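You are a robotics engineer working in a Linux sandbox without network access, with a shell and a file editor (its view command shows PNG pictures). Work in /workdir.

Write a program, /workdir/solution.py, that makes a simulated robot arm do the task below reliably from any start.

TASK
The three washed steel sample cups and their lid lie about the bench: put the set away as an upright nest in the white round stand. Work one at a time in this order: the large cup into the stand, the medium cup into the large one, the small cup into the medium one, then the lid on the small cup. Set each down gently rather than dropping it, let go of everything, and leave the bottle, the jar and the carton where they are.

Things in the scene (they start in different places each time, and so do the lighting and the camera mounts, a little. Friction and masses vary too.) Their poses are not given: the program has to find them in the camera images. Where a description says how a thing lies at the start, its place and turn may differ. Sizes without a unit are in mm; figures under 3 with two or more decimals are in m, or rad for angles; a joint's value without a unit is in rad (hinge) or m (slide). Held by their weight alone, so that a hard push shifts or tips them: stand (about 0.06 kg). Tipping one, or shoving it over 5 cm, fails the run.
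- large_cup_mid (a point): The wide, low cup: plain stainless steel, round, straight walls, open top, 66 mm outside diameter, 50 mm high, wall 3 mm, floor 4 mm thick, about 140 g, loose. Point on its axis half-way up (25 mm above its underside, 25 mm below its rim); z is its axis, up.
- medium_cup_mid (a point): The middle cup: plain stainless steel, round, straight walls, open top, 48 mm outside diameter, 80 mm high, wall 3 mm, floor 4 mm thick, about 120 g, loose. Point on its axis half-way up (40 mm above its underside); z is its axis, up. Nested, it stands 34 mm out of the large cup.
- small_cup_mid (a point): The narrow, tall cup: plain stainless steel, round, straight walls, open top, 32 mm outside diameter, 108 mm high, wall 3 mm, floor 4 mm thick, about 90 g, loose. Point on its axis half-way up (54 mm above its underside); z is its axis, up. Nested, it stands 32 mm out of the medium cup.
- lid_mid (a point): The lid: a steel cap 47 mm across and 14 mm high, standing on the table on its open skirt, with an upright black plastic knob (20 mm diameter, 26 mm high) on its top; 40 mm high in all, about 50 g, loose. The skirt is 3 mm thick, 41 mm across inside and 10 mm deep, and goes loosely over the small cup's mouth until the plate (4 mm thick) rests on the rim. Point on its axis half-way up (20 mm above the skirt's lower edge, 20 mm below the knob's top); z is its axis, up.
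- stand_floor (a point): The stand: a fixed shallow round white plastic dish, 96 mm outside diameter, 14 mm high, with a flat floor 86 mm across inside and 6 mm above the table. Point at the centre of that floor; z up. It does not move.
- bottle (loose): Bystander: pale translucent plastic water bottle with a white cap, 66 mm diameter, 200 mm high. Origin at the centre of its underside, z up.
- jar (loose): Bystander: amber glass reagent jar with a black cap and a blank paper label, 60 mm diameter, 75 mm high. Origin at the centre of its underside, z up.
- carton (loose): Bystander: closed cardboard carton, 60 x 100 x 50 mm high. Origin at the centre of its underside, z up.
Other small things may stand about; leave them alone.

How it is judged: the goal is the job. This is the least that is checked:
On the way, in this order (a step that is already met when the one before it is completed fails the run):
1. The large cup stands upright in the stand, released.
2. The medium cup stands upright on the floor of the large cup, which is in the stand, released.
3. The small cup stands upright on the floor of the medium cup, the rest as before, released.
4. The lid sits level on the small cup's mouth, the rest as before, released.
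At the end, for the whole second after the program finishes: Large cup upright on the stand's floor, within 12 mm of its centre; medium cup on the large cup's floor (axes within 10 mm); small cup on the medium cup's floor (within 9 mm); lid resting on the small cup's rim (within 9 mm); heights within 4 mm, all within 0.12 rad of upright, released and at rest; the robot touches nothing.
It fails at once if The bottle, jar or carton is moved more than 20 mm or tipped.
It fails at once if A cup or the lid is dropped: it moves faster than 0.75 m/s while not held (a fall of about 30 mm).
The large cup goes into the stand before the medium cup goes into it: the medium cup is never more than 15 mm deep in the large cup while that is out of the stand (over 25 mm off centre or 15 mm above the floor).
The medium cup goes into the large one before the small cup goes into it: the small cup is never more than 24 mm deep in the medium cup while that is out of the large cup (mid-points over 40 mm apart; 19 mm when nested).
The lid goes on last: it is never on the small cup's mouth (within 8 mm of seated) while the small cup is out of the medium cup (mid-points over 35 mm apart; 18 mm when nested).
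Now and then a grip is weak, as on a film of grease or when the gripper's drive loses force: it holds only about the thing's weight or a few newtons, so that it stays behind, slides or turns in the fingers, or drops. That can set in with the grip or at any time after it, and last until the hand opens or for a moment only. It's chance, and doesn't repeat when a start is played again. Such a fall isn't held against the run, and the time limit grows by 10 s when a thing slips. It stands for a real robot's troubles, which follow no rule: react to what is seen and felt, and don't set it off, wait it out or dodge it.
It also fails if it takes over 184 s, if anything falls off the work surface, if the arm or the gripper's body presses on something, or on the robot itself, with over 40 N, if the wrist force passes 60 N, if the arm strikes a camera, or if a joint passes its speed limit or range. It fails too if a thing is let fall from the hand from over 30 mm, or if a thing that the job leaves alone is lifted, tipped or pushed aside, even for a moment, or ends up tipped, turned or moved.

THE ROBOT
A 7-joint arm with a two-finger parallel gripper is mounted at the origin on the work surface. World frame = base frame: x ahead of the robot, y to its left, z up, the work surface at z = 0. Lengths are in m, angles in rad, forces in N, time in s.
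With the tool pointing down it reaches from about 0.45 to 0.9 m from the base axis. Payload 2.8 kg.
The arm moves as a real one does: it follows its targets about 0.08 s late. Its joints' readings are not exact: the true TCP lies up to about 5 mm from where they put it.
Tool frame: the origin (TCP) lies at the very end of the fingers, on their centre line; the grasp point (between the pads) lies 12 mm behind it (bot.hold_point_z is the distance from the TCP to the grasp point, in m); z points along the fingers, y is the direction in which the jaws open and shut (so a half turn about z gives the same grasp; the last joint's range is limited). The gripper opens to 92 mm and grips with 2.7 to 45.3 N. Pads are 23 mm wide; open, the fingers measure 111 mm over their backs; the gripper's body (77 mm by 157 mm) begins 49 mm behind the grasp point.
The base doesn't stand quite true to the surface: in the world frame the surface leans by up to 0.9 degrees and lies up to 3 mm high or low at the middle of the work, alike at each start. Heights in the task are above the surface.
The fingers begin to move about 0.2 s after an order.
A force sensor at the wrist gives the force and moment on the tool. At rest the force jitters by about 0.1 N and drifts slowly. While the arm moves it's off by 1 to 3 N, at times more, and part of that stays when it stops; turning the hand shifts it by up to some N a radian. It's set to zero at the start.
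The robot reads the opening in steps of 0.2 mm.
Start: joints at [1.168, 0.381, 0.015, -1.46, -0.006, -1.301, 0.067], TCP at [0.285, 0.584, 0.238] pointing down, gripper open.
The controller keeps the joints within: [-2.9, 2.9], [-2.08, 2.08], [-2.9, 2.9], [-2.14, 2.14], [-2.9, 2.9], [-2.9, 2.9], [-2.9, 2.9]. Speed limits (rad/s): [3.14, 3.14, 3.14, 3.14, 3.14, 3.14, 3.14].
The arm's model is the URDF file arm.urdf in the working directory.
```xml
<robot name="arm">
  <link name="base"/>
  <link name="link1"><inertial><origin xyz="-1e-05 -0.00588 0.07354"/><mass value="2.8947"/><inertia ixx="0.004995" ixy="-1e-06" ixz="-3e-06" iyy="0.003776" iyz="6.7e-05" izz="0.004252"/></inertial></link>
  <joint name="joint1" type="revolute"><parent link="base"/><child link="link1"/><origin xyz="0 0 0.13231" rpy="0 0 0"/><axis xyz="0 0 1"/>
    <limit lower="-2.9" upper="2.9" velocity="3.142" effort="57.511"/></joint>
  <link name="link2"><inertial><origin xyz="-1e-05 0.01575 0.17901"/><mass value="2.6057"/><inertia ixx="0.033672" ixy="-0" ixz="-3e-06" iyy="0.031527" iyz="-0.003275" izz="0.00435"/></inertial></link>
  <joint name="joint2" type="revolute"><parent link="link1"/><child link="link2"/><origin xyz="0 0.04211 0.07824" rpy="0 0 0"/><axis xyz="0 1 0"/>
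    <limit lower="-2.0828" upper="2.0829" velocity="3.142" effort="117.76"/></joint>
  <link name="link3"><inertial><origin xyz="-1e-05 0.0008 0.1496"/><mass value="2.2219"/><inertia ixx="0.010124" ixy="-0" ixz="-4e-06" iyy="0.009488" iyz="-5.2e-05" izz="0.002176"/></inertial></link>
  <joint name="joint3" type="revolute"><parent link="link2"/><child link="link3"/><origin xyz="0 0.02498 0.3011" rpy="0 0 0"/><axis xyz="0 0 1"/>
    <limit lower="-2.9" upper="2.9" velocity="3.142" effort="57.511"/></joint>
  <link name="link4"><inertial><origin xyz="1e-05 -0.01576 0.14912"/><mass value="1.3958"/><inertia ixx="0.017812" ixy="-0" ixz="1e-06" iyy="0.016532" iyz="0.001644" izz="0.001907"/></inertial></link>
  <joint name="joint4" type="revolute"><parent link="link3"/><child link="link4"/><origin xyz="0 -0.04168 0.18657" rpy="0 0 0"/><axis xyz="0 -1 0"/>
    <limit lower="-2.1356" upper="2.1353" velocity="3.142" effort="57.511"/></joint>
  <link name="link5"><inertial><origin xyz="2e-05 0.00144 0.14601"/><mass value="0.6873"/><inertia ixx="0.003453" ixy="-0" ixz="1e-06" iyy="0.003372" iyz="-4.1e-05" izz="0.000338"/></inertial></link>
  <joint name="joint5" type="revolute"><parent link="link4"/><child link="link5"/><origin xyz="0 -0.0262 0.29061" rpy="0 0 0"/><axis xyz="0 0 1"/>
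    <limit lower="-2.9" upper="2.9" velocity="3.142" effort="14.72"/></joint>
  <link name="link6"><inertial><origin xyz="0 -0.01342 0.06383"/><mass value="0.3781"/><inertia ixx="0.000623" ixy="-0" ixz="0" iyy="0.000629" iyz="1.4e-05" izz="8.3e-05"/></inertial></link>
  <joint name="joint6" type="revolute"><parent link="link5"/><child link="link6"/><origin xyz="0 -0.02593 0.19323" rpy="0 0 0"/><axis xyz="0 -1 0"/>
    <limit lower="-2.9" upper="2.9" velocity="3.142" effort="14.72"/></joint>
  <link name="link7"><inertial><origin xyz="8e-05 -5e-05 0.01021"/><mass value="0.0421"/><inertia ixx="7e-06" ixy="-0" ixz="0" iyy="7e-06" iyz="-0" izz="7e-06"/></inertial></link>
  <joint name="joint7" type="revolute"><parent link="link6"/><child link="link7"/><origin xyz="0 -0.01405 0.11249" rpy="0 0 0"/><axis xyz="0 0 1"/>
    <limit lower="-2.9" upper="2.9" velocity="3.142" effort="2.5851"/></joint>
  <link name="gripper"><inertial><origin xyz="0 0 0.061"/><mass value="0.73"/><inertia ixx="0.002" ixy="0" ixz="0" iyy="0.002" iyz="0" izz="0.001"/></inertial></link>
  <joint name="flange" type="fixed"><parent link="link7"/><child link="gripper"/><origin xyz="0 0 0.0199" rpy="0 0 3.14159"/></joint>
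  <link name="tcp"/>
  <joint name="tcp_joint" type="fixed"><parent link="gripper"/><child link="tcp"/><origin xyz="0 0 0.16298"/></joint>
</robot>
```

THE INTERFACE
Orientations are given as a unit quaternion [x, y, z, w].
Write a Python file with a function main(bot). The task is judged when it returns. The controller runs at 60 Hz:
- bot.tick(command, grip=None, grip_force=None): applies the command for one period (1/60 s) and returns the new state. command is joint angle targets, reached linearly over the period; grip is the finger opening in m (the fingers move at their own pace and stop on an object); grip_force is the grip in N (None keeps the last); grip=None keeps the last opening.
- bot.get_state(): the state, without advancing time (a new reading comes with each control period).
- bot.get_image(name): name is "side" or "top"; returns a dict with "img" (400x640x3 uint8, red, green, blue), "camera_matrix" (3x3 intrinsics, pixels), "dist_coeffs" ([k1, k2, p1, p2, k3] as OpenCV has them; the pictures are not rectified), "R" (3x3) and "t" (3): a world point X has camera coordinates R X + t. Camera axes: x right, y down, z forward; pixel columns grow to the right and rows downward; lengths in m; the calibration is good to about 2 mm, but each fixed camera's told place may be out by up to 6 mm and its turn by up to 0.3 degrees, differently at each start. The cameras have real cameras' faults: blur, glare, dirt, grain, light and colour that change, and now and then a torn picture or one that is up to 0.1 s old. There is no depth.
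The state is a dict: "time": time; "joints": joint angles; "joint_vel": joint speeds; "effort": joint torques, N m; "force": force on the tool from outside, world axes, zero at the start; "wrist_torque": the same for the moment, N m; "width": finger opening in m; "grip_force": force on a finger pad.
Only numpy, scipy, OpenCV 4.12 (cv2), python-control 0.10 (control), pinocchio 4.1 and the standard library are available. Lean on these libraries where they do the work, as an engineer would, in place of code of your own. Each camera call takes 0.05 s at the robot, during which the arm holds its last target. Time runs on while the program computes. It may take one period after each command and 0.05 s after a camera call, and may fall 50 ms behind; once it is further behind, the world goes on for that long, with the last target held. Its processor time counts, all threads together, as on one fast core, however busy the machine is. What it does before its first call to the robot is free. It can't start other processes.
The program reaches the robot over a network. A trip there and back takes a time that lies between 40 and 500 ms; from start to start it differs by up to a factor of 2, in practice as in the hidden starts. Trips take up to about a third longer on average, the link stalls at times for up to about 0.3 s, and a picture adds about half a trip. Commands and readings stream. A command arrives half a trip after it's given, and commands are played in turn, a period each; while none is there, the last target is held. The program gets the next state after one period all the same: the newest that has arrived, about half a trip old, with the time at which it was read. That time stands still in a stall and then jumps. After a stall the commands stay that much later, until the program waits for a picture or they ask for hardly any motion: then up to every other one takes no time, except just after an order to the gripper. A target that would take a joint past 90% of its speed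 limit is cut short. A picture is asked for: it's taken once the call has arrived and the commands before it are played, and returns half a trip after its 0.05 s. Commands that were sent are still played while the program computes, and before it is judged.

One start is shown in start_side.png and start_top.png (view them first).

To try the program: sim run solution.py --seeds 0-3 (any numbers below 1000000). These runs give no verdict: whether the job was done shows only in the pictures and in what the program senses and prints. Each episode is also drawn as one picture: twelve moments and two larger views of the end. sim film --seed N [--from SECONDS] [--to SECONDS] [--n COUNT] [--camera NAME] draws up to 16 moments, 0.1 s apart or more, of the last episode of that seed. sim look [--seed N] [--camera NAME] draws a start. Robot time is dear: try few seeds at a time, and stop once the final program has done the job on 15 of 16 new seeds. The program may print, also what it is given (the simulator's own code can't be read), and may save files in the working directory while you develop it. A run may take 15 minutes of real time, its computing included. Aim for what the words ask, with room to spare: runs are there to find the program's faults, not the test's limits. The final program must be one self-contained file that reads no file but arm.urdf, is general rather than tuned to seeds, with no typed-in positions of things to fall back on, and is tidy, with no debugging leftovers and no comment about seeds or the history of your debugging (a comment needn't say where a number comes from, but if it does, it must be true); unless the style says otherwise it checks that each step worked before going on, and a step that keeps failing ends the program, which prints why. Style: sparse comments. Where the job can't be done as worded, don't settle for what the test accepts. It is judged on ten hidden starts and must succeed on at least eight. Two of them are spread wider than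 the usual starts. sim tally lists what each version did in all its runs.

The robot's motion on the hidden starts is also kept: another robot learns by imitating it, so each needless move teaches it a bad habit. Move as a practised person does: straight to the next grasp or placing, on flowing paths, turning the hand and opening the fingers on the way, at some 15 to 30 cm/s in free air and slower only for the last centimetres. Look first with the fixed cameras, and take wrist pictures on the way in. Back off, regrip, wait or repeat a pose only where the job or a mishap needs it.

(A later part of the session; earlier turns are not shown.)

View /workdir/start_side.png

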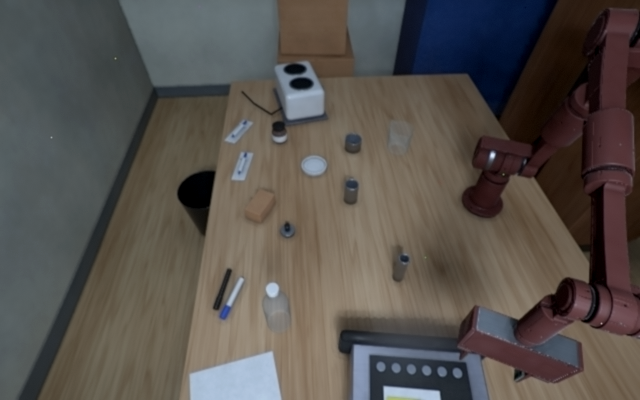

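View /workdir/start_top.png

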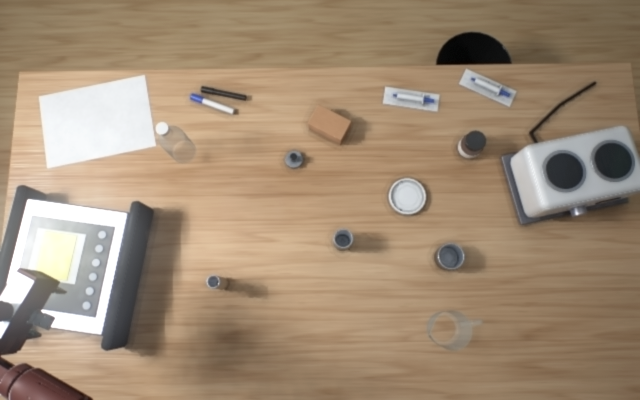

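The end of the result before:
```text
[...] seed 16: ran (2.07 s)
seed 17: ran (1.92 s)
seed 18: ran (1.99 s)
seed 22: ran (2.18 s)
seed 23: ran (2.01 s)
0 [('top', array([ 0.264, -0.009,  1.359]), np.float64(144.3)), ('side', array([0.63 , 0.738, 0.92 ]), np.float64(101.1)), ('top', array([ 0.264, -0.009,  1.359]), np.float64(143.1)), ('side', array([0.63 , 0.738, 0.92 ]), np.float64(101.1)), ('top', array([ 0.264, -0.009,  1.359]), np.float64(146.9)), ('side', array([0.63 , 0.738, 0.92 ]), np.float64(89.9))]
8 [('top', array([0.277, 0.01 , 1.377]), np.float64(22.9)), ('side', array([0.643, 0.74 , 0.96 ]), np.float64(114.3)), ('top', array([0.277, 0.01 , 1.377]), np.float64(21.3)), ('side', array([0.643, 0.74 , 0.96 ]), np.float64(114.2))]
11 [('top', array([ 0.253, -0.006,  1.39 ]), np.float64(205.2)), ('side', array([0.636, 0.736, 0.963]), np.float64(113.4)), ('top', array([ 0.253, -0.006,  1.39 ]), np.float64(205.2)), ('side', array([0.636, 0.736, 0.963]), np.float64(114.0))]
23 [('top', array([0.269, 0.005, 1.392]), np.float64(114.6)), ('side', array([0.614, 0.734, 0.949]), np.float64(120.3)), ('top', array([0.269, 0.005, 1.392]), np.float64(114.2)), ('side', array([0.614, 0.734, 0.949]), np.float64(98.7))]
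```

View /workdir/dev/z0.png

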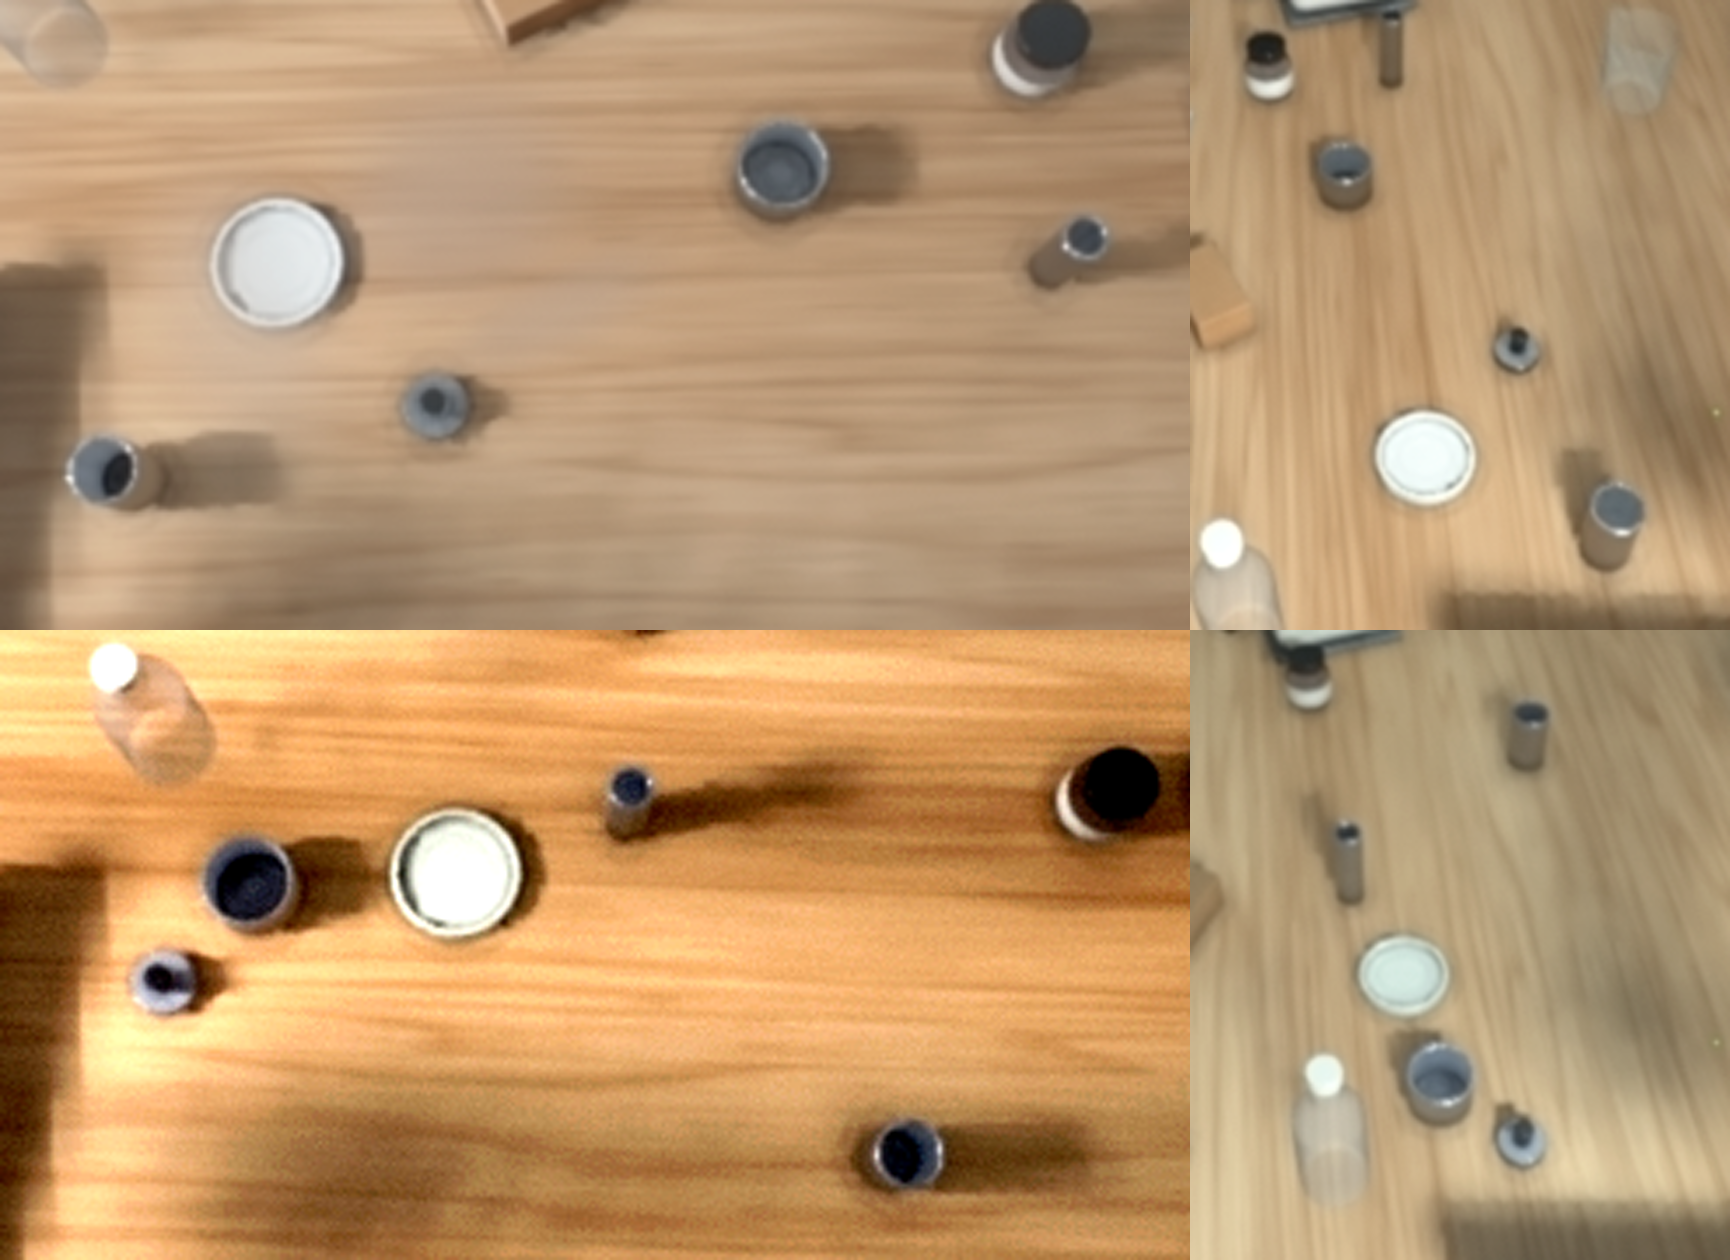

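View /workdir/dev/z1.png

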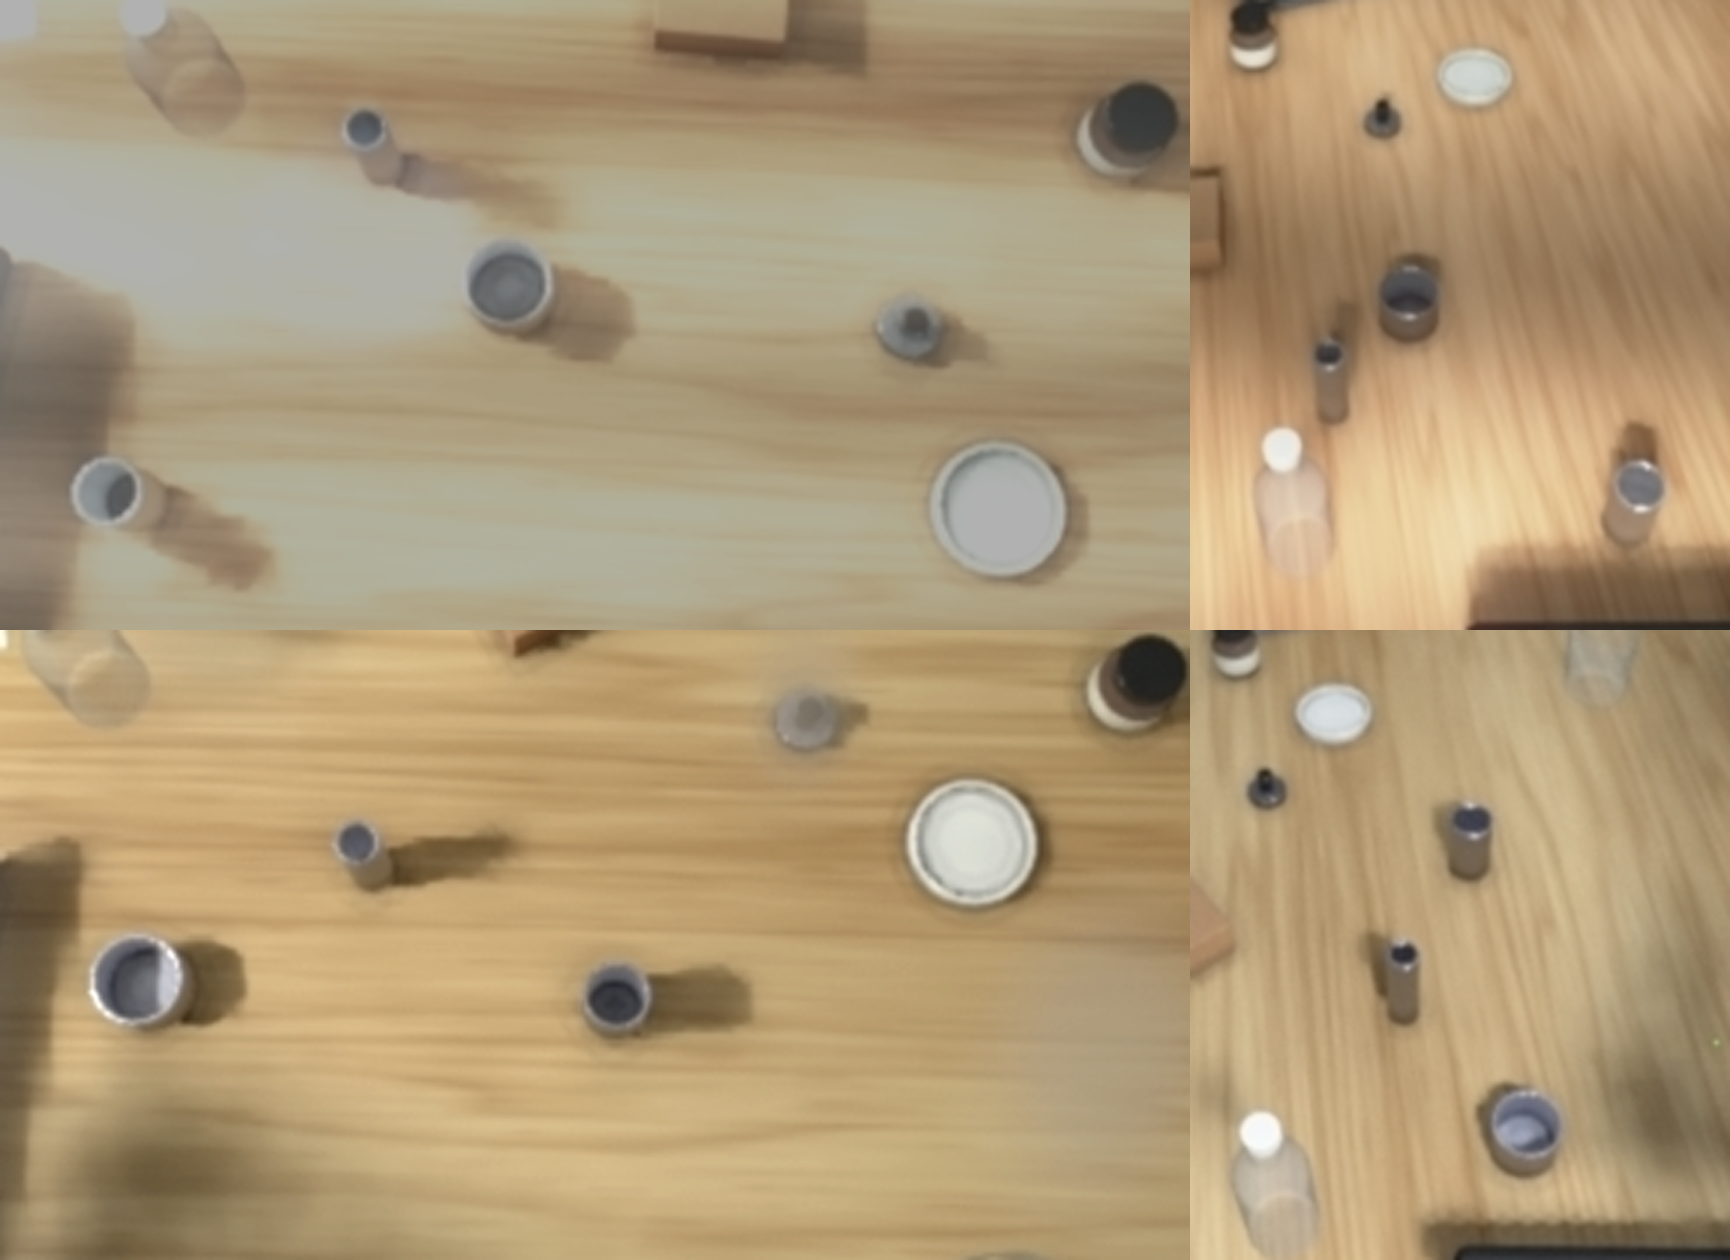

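```bash
cd /workdir; cat > dev/probe.py <<'E'
import numpy as np, pickle, pinocchio as pin
model=pin.buildModelFromUrdf('arm.urdf'); data=model.createData(); F=model.getFrameId('tcp')
def fk(q):
    pin.framesForwardKinematics(model,data,q); return data.oMf[F].copy()
def down(yaw):
    c,s=np.cos(yaw),np.sin(yaw); return np.array([[c,s,0],[s,-c,0],[0,0,-1.]])
def ik(p,R,q):
    q=q.copy()
    for _ in range(4):
        M=fk(q); e=np.r_[p-M.translation,pin.log3(R@M.rotation.T)]
        J=pin.computeFrameJacobian(model,data,q,F,pin.LOCAL_WORLD_ALIGNED)
        q+=np.linalg.solve(np.vstack([J,np.eye(7)[2]]),np.r_[e,-0.05*q[2]])
    return q
def main(bot):
    log=[];pics=[]
    s=bot.get_state(); st={'q':np.array(s['joints'])}; M=fk(st['q']); print(st['q'],M)
    st['p']=M.translation.copy(); st['yaw']=np.arctan2(M.rotation[1,0],M.rotation[0,0]); print(st['yaw'])
    def tick(**k):
        s=bot.tick(st['q'],**k); log.append((st['q'].copy(),s)); return s
    def go(p,yaw,T):
        p0,y0=st['p'],st['yaw']; p=np.array(p); n=int(T*60)
        for i in range(1,n+1):
            u=i/n;u=u**3*(10-15*u+6*u*u)
            st['p']=p0+(p-p0)*u; st['yaw']=y0+(yaw-y0)*u
            st['q']=ik(st['p'],down(st['yaw']),st['q']); tick()
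    def wait(n,**k):
        for _ in range(n): s=tick(**k)
        return s
    def snap():
        wait(15)
        for n in ('top','side'): pics.append((n,bot.get_image(n),bot.get_state()))
    for n in ('top','side'): pics.append((n,bot.get_image(n),bot.get_state()))
    y0=st['yaw']; b=round(y0/(np.pi/2))*np.pi/2
    go([0.5,0.15,0.2],b,2); go([0.48,0.0,0.04],b,1.5); snap()
    go([0.48,0.0,0.04],b-np.pi/4,1); snap()
    go([0.48,0.0,0.04],b-np.pi/2,1); snap()
    go([0.50,-0.2,0.04],b-np.pi/2,1.2); snap()
    go([0.50,-0.2,0.04],b,1.4); snap()
    go([0.55,-0.05,0.15],b,1.2);go([0.72,0.08,0.15],b,1.2);go([0.72,0.08,0.04],b,1); snap()
    go([0.72,0.08,0.04],b-np.pi/2,1.4); snap()
    wait(70,grip=0.0,grip_force=20); snap()
    go([0.72,0.08,0.015],b-np.pi/2,.7); s=wait(20); f0=s['force']
    for i in range(300):
        st['p']=st['p']-[0,0,0.008/60]; st['q']=ik(st['p'],down(st['yaw']),st['q']); s=tick()
        if s['force'][2]-f0[2]>6: break
    wait(30); go(st['p']+[0,0,0.03],st['yaw'],.6); wait(50,grip=0.092)
    pickle.dump((log,pics),open('/workdir/dev/probe.pkl','wb'))
E
sim run dev/probe.py --seeds 0
python - <<'E'
import pickle,cv2,numpy as np,sys
sys.path.insert(0,'dev')
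from probe import *
import matplotlib; matplotlib.use('Agg'); import matplotlib.pyplot as plt
log,pics=pickle.load(open('dev/probe.pkl','rb'))
tiles={'top':[],'side':[]}
for n,d,s in pics[2:]:
    p=fk(s['joints']).translation+[0,0,.06]
    u=cv2.projectPoints(p[None],cv2.Rodrigues(d['R'])[0],d['t'],d['camera_matrix'],d['dist_coeffs'])[0].ravel()
    tiles[n].append(cv2.resize(cv2.getRectSubPix(d['img'],(120,120),tuple(map(float,u))),None,fx=4,fy=4,interpolation=cv2.INTER_CUBIC)[...,::-1])
cv2.imwrite('dev/g.png',np.vstack([np.hstack(tiles[n][k:k+4]) for k in (0,4) for n in tiles]))
t=np.array([s['time'] for q,s in log]); fig,a=plt.subplots(6,1,figsize=(16,14),sharex=True)
C=np.array([fk(q).translation for q,s in log]);P=np.array([fk(s['joints']).translation for q,s in log])
a[0].plot(t,P);a[1].plot(t,(P-C)*1e3);a[1].set_ylim(-5,5);a[2].plot(t,[s['force'] for q,s in log]);a[3].plot(t,[s['wrist_torque'] for q,s in log]);a[4].plot(t,[s['width'] for q,s in log]);a[5].plot(t,[s['grip_force'] for q,s in log])
for x in a:x.grid()
plt.tight_layout();plt.savefig('dev/p.png')
E
```

View /workdir/dev/g.png

View /workdir/dev/p.png

```text
seed 0: ran (23.86 s)
  peaks (forces smoothed over 0.04 s; joint_speed as a share of its limit): {'wrist_N': 55.87, 'joint_speed': 0.67}
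  printed:
    [ 1.16654429  0.38372818  0.01761793 -1.46264789 -0.00309949 -1.29829561
      0.06775441]   R =
       0.439292    0.898333 -0.00448592
       0.898339   -0.439301 -0.00143356
    -0.00325849 -0.00340012   -0.999989
      p = 0.283972 0.584381 0.235168
    
    1.1159836656994815
seed 0 drawn, picture: /workdir/pics/film_14_0.png
1 run
```

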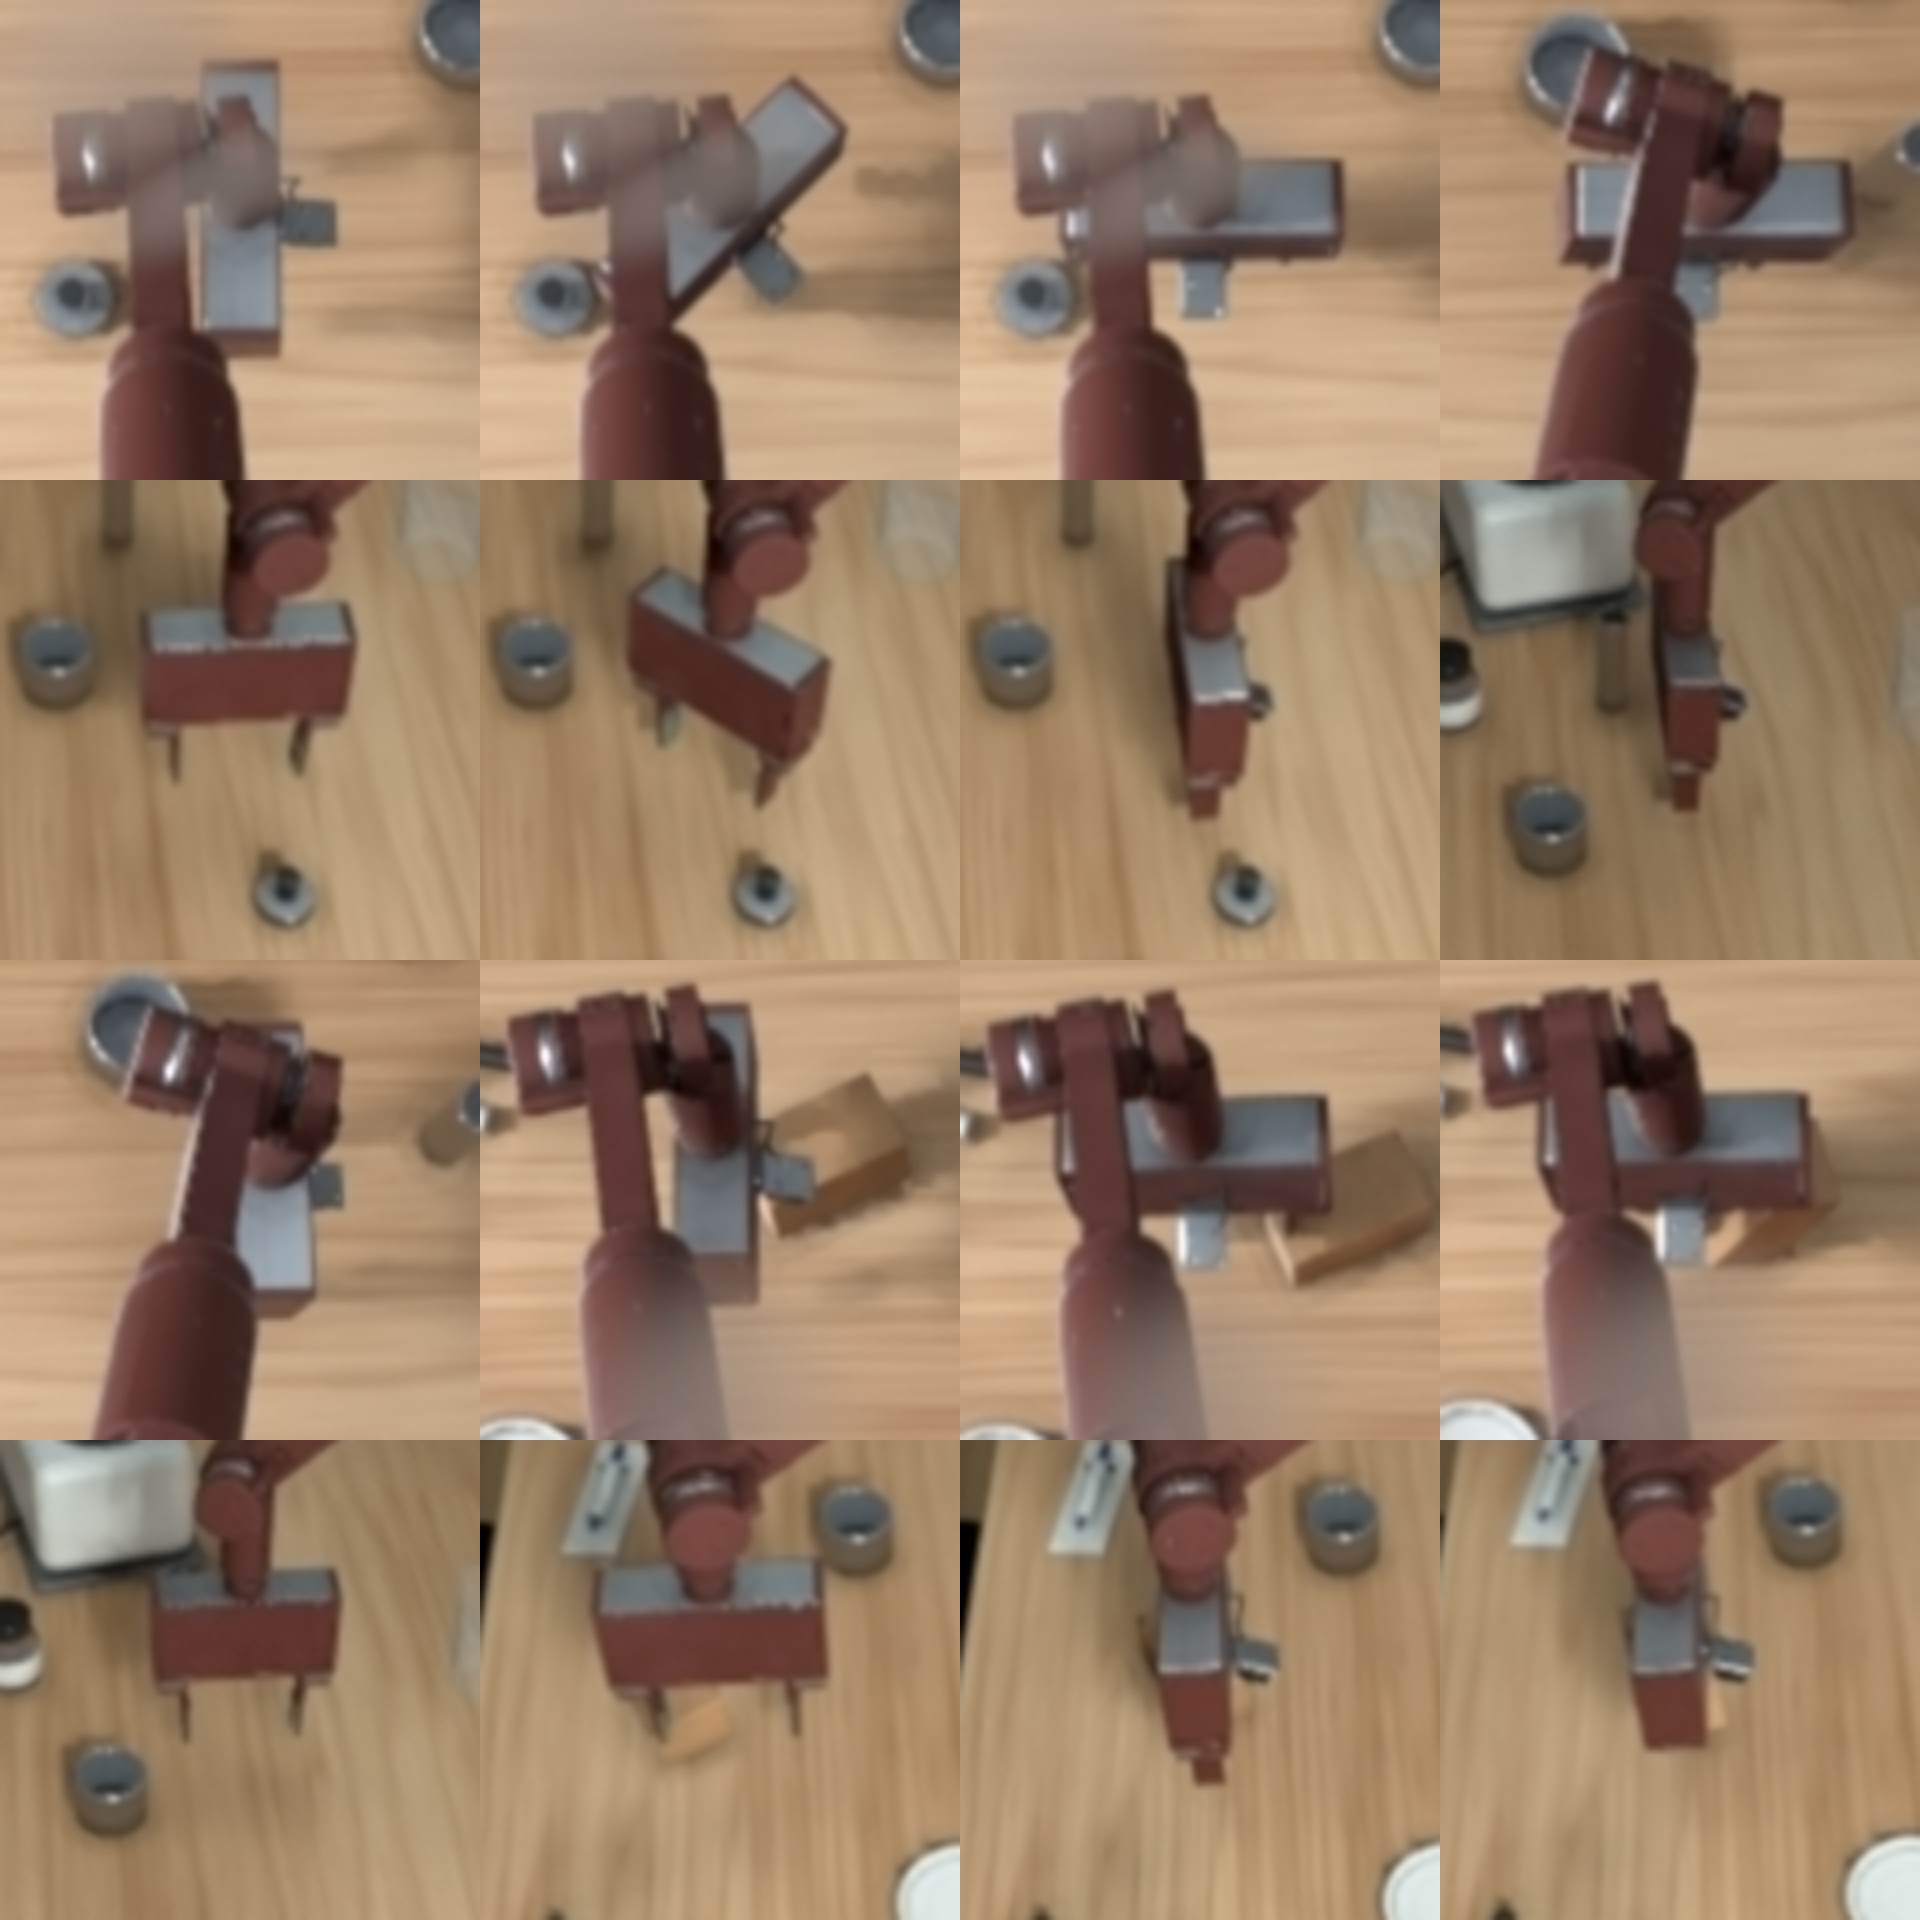

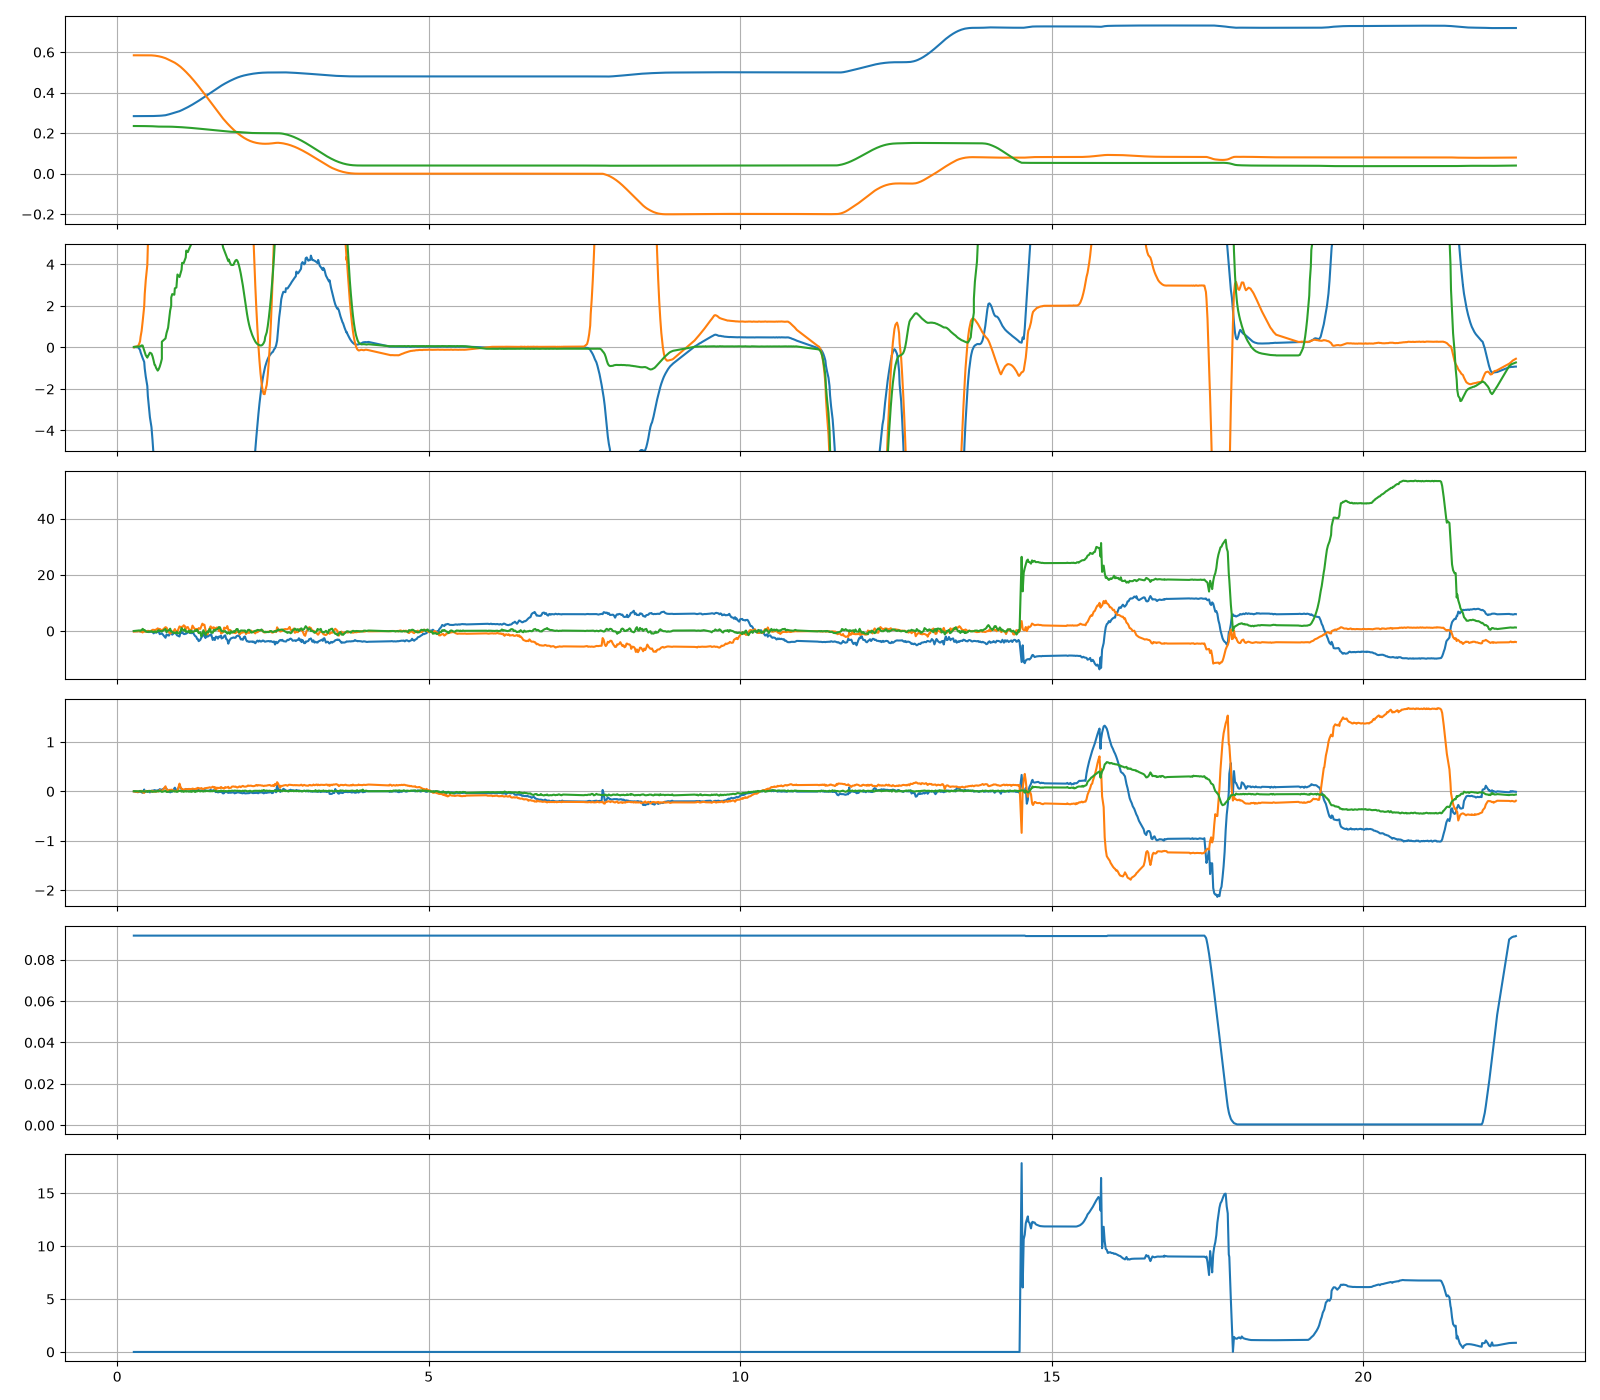

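View /workdir/pics/film_14_0.png

```bash
cd /workdir; python - <<'E'
import pickle,cv2,numpy as np,sys,itertools
sys.path.insert(0,'dev')
from probe import *
log,pics=pickle.load(open('dev/probe.pkl','rb'))
tiles=[]
for n,d,s in [pics[i] for i in (2,4,8,3,5,7)]:
    M=fk(s['joints']); pr=lambda P:cv2.projectPoints(np.array(P,float),cv2.Rodrigues(d['R'])[0],d['t'],d['camera_matrix'],d['dist_coeffs'])[0].reshape(-1,2)
    u=pr([M.translation+[0,0,.08]])[0].round()
    im=cv2.resize(d['img'][int(u[1])-45:int(u[1])+45,int(u[0])-45:int(u[0])+45],None,fx=7,fy=7,interpolation=cv2.INTER_CUBIC)[...,::-1].copy()
    c=np.array(list(itertools.product((-.02,.02),(-.0785,.0785),(-.061,-.135))))
    P=(pr(c@M.rotation.T+M.translation)-u+45.5)*7
    for i in range(8):
        for b in (1,2,4):
            if not i&b: cv2.line(im,tuple(P[i].astype(int)),tuple(P[i|b].astype(int)),(0,255,0),1)
    A=(pr(np.array([[0,0,0],[.05,0,0],[0,.046,0],[0,-.046,0]])@M.rotation.T+M.translation)-u+45.5)*7
    cv2.line(im,tuple(A[0].astype(int)),tuple(A[1].astype(int)),(255,0,0),1);cv2.line(im,tuple(A[2].astype(int)),tuple(A[3].astype(int)),(0,255,255),1)
    tiles.append(im)
cv2.imwrite('dev/g.png',np.vstack([np.hstack(tiles[:3]),np.hstack(tiles[3:])]))
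for i in range(1235,1290,4): print(log[i][1]['time'],fk(log[i][1]['joints']).translation.round(4),fk(log[i][0]).translation.round(4),log[i][1]['force'].round(1),log[i][1]['wrist_torque'].round(2))
for f in (0,1,2,4,8):
    print(f)
E
```

View /workdir/dev/g.png

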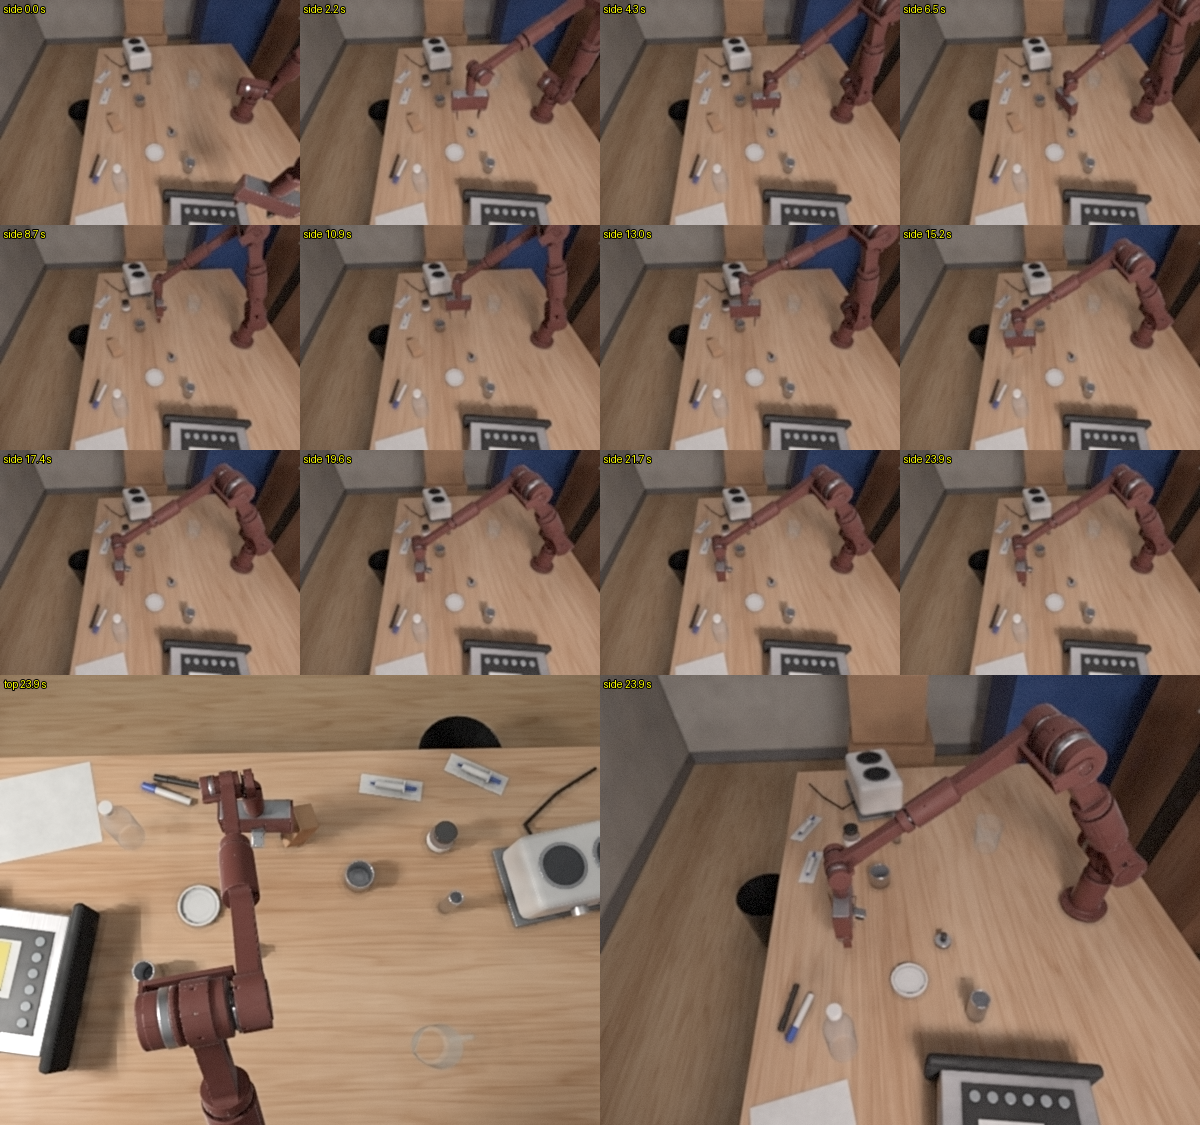

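```text
Traceback (most recent call last):
  File "<stdin>", line 19, in <module>
IndexError: list index out of range
```

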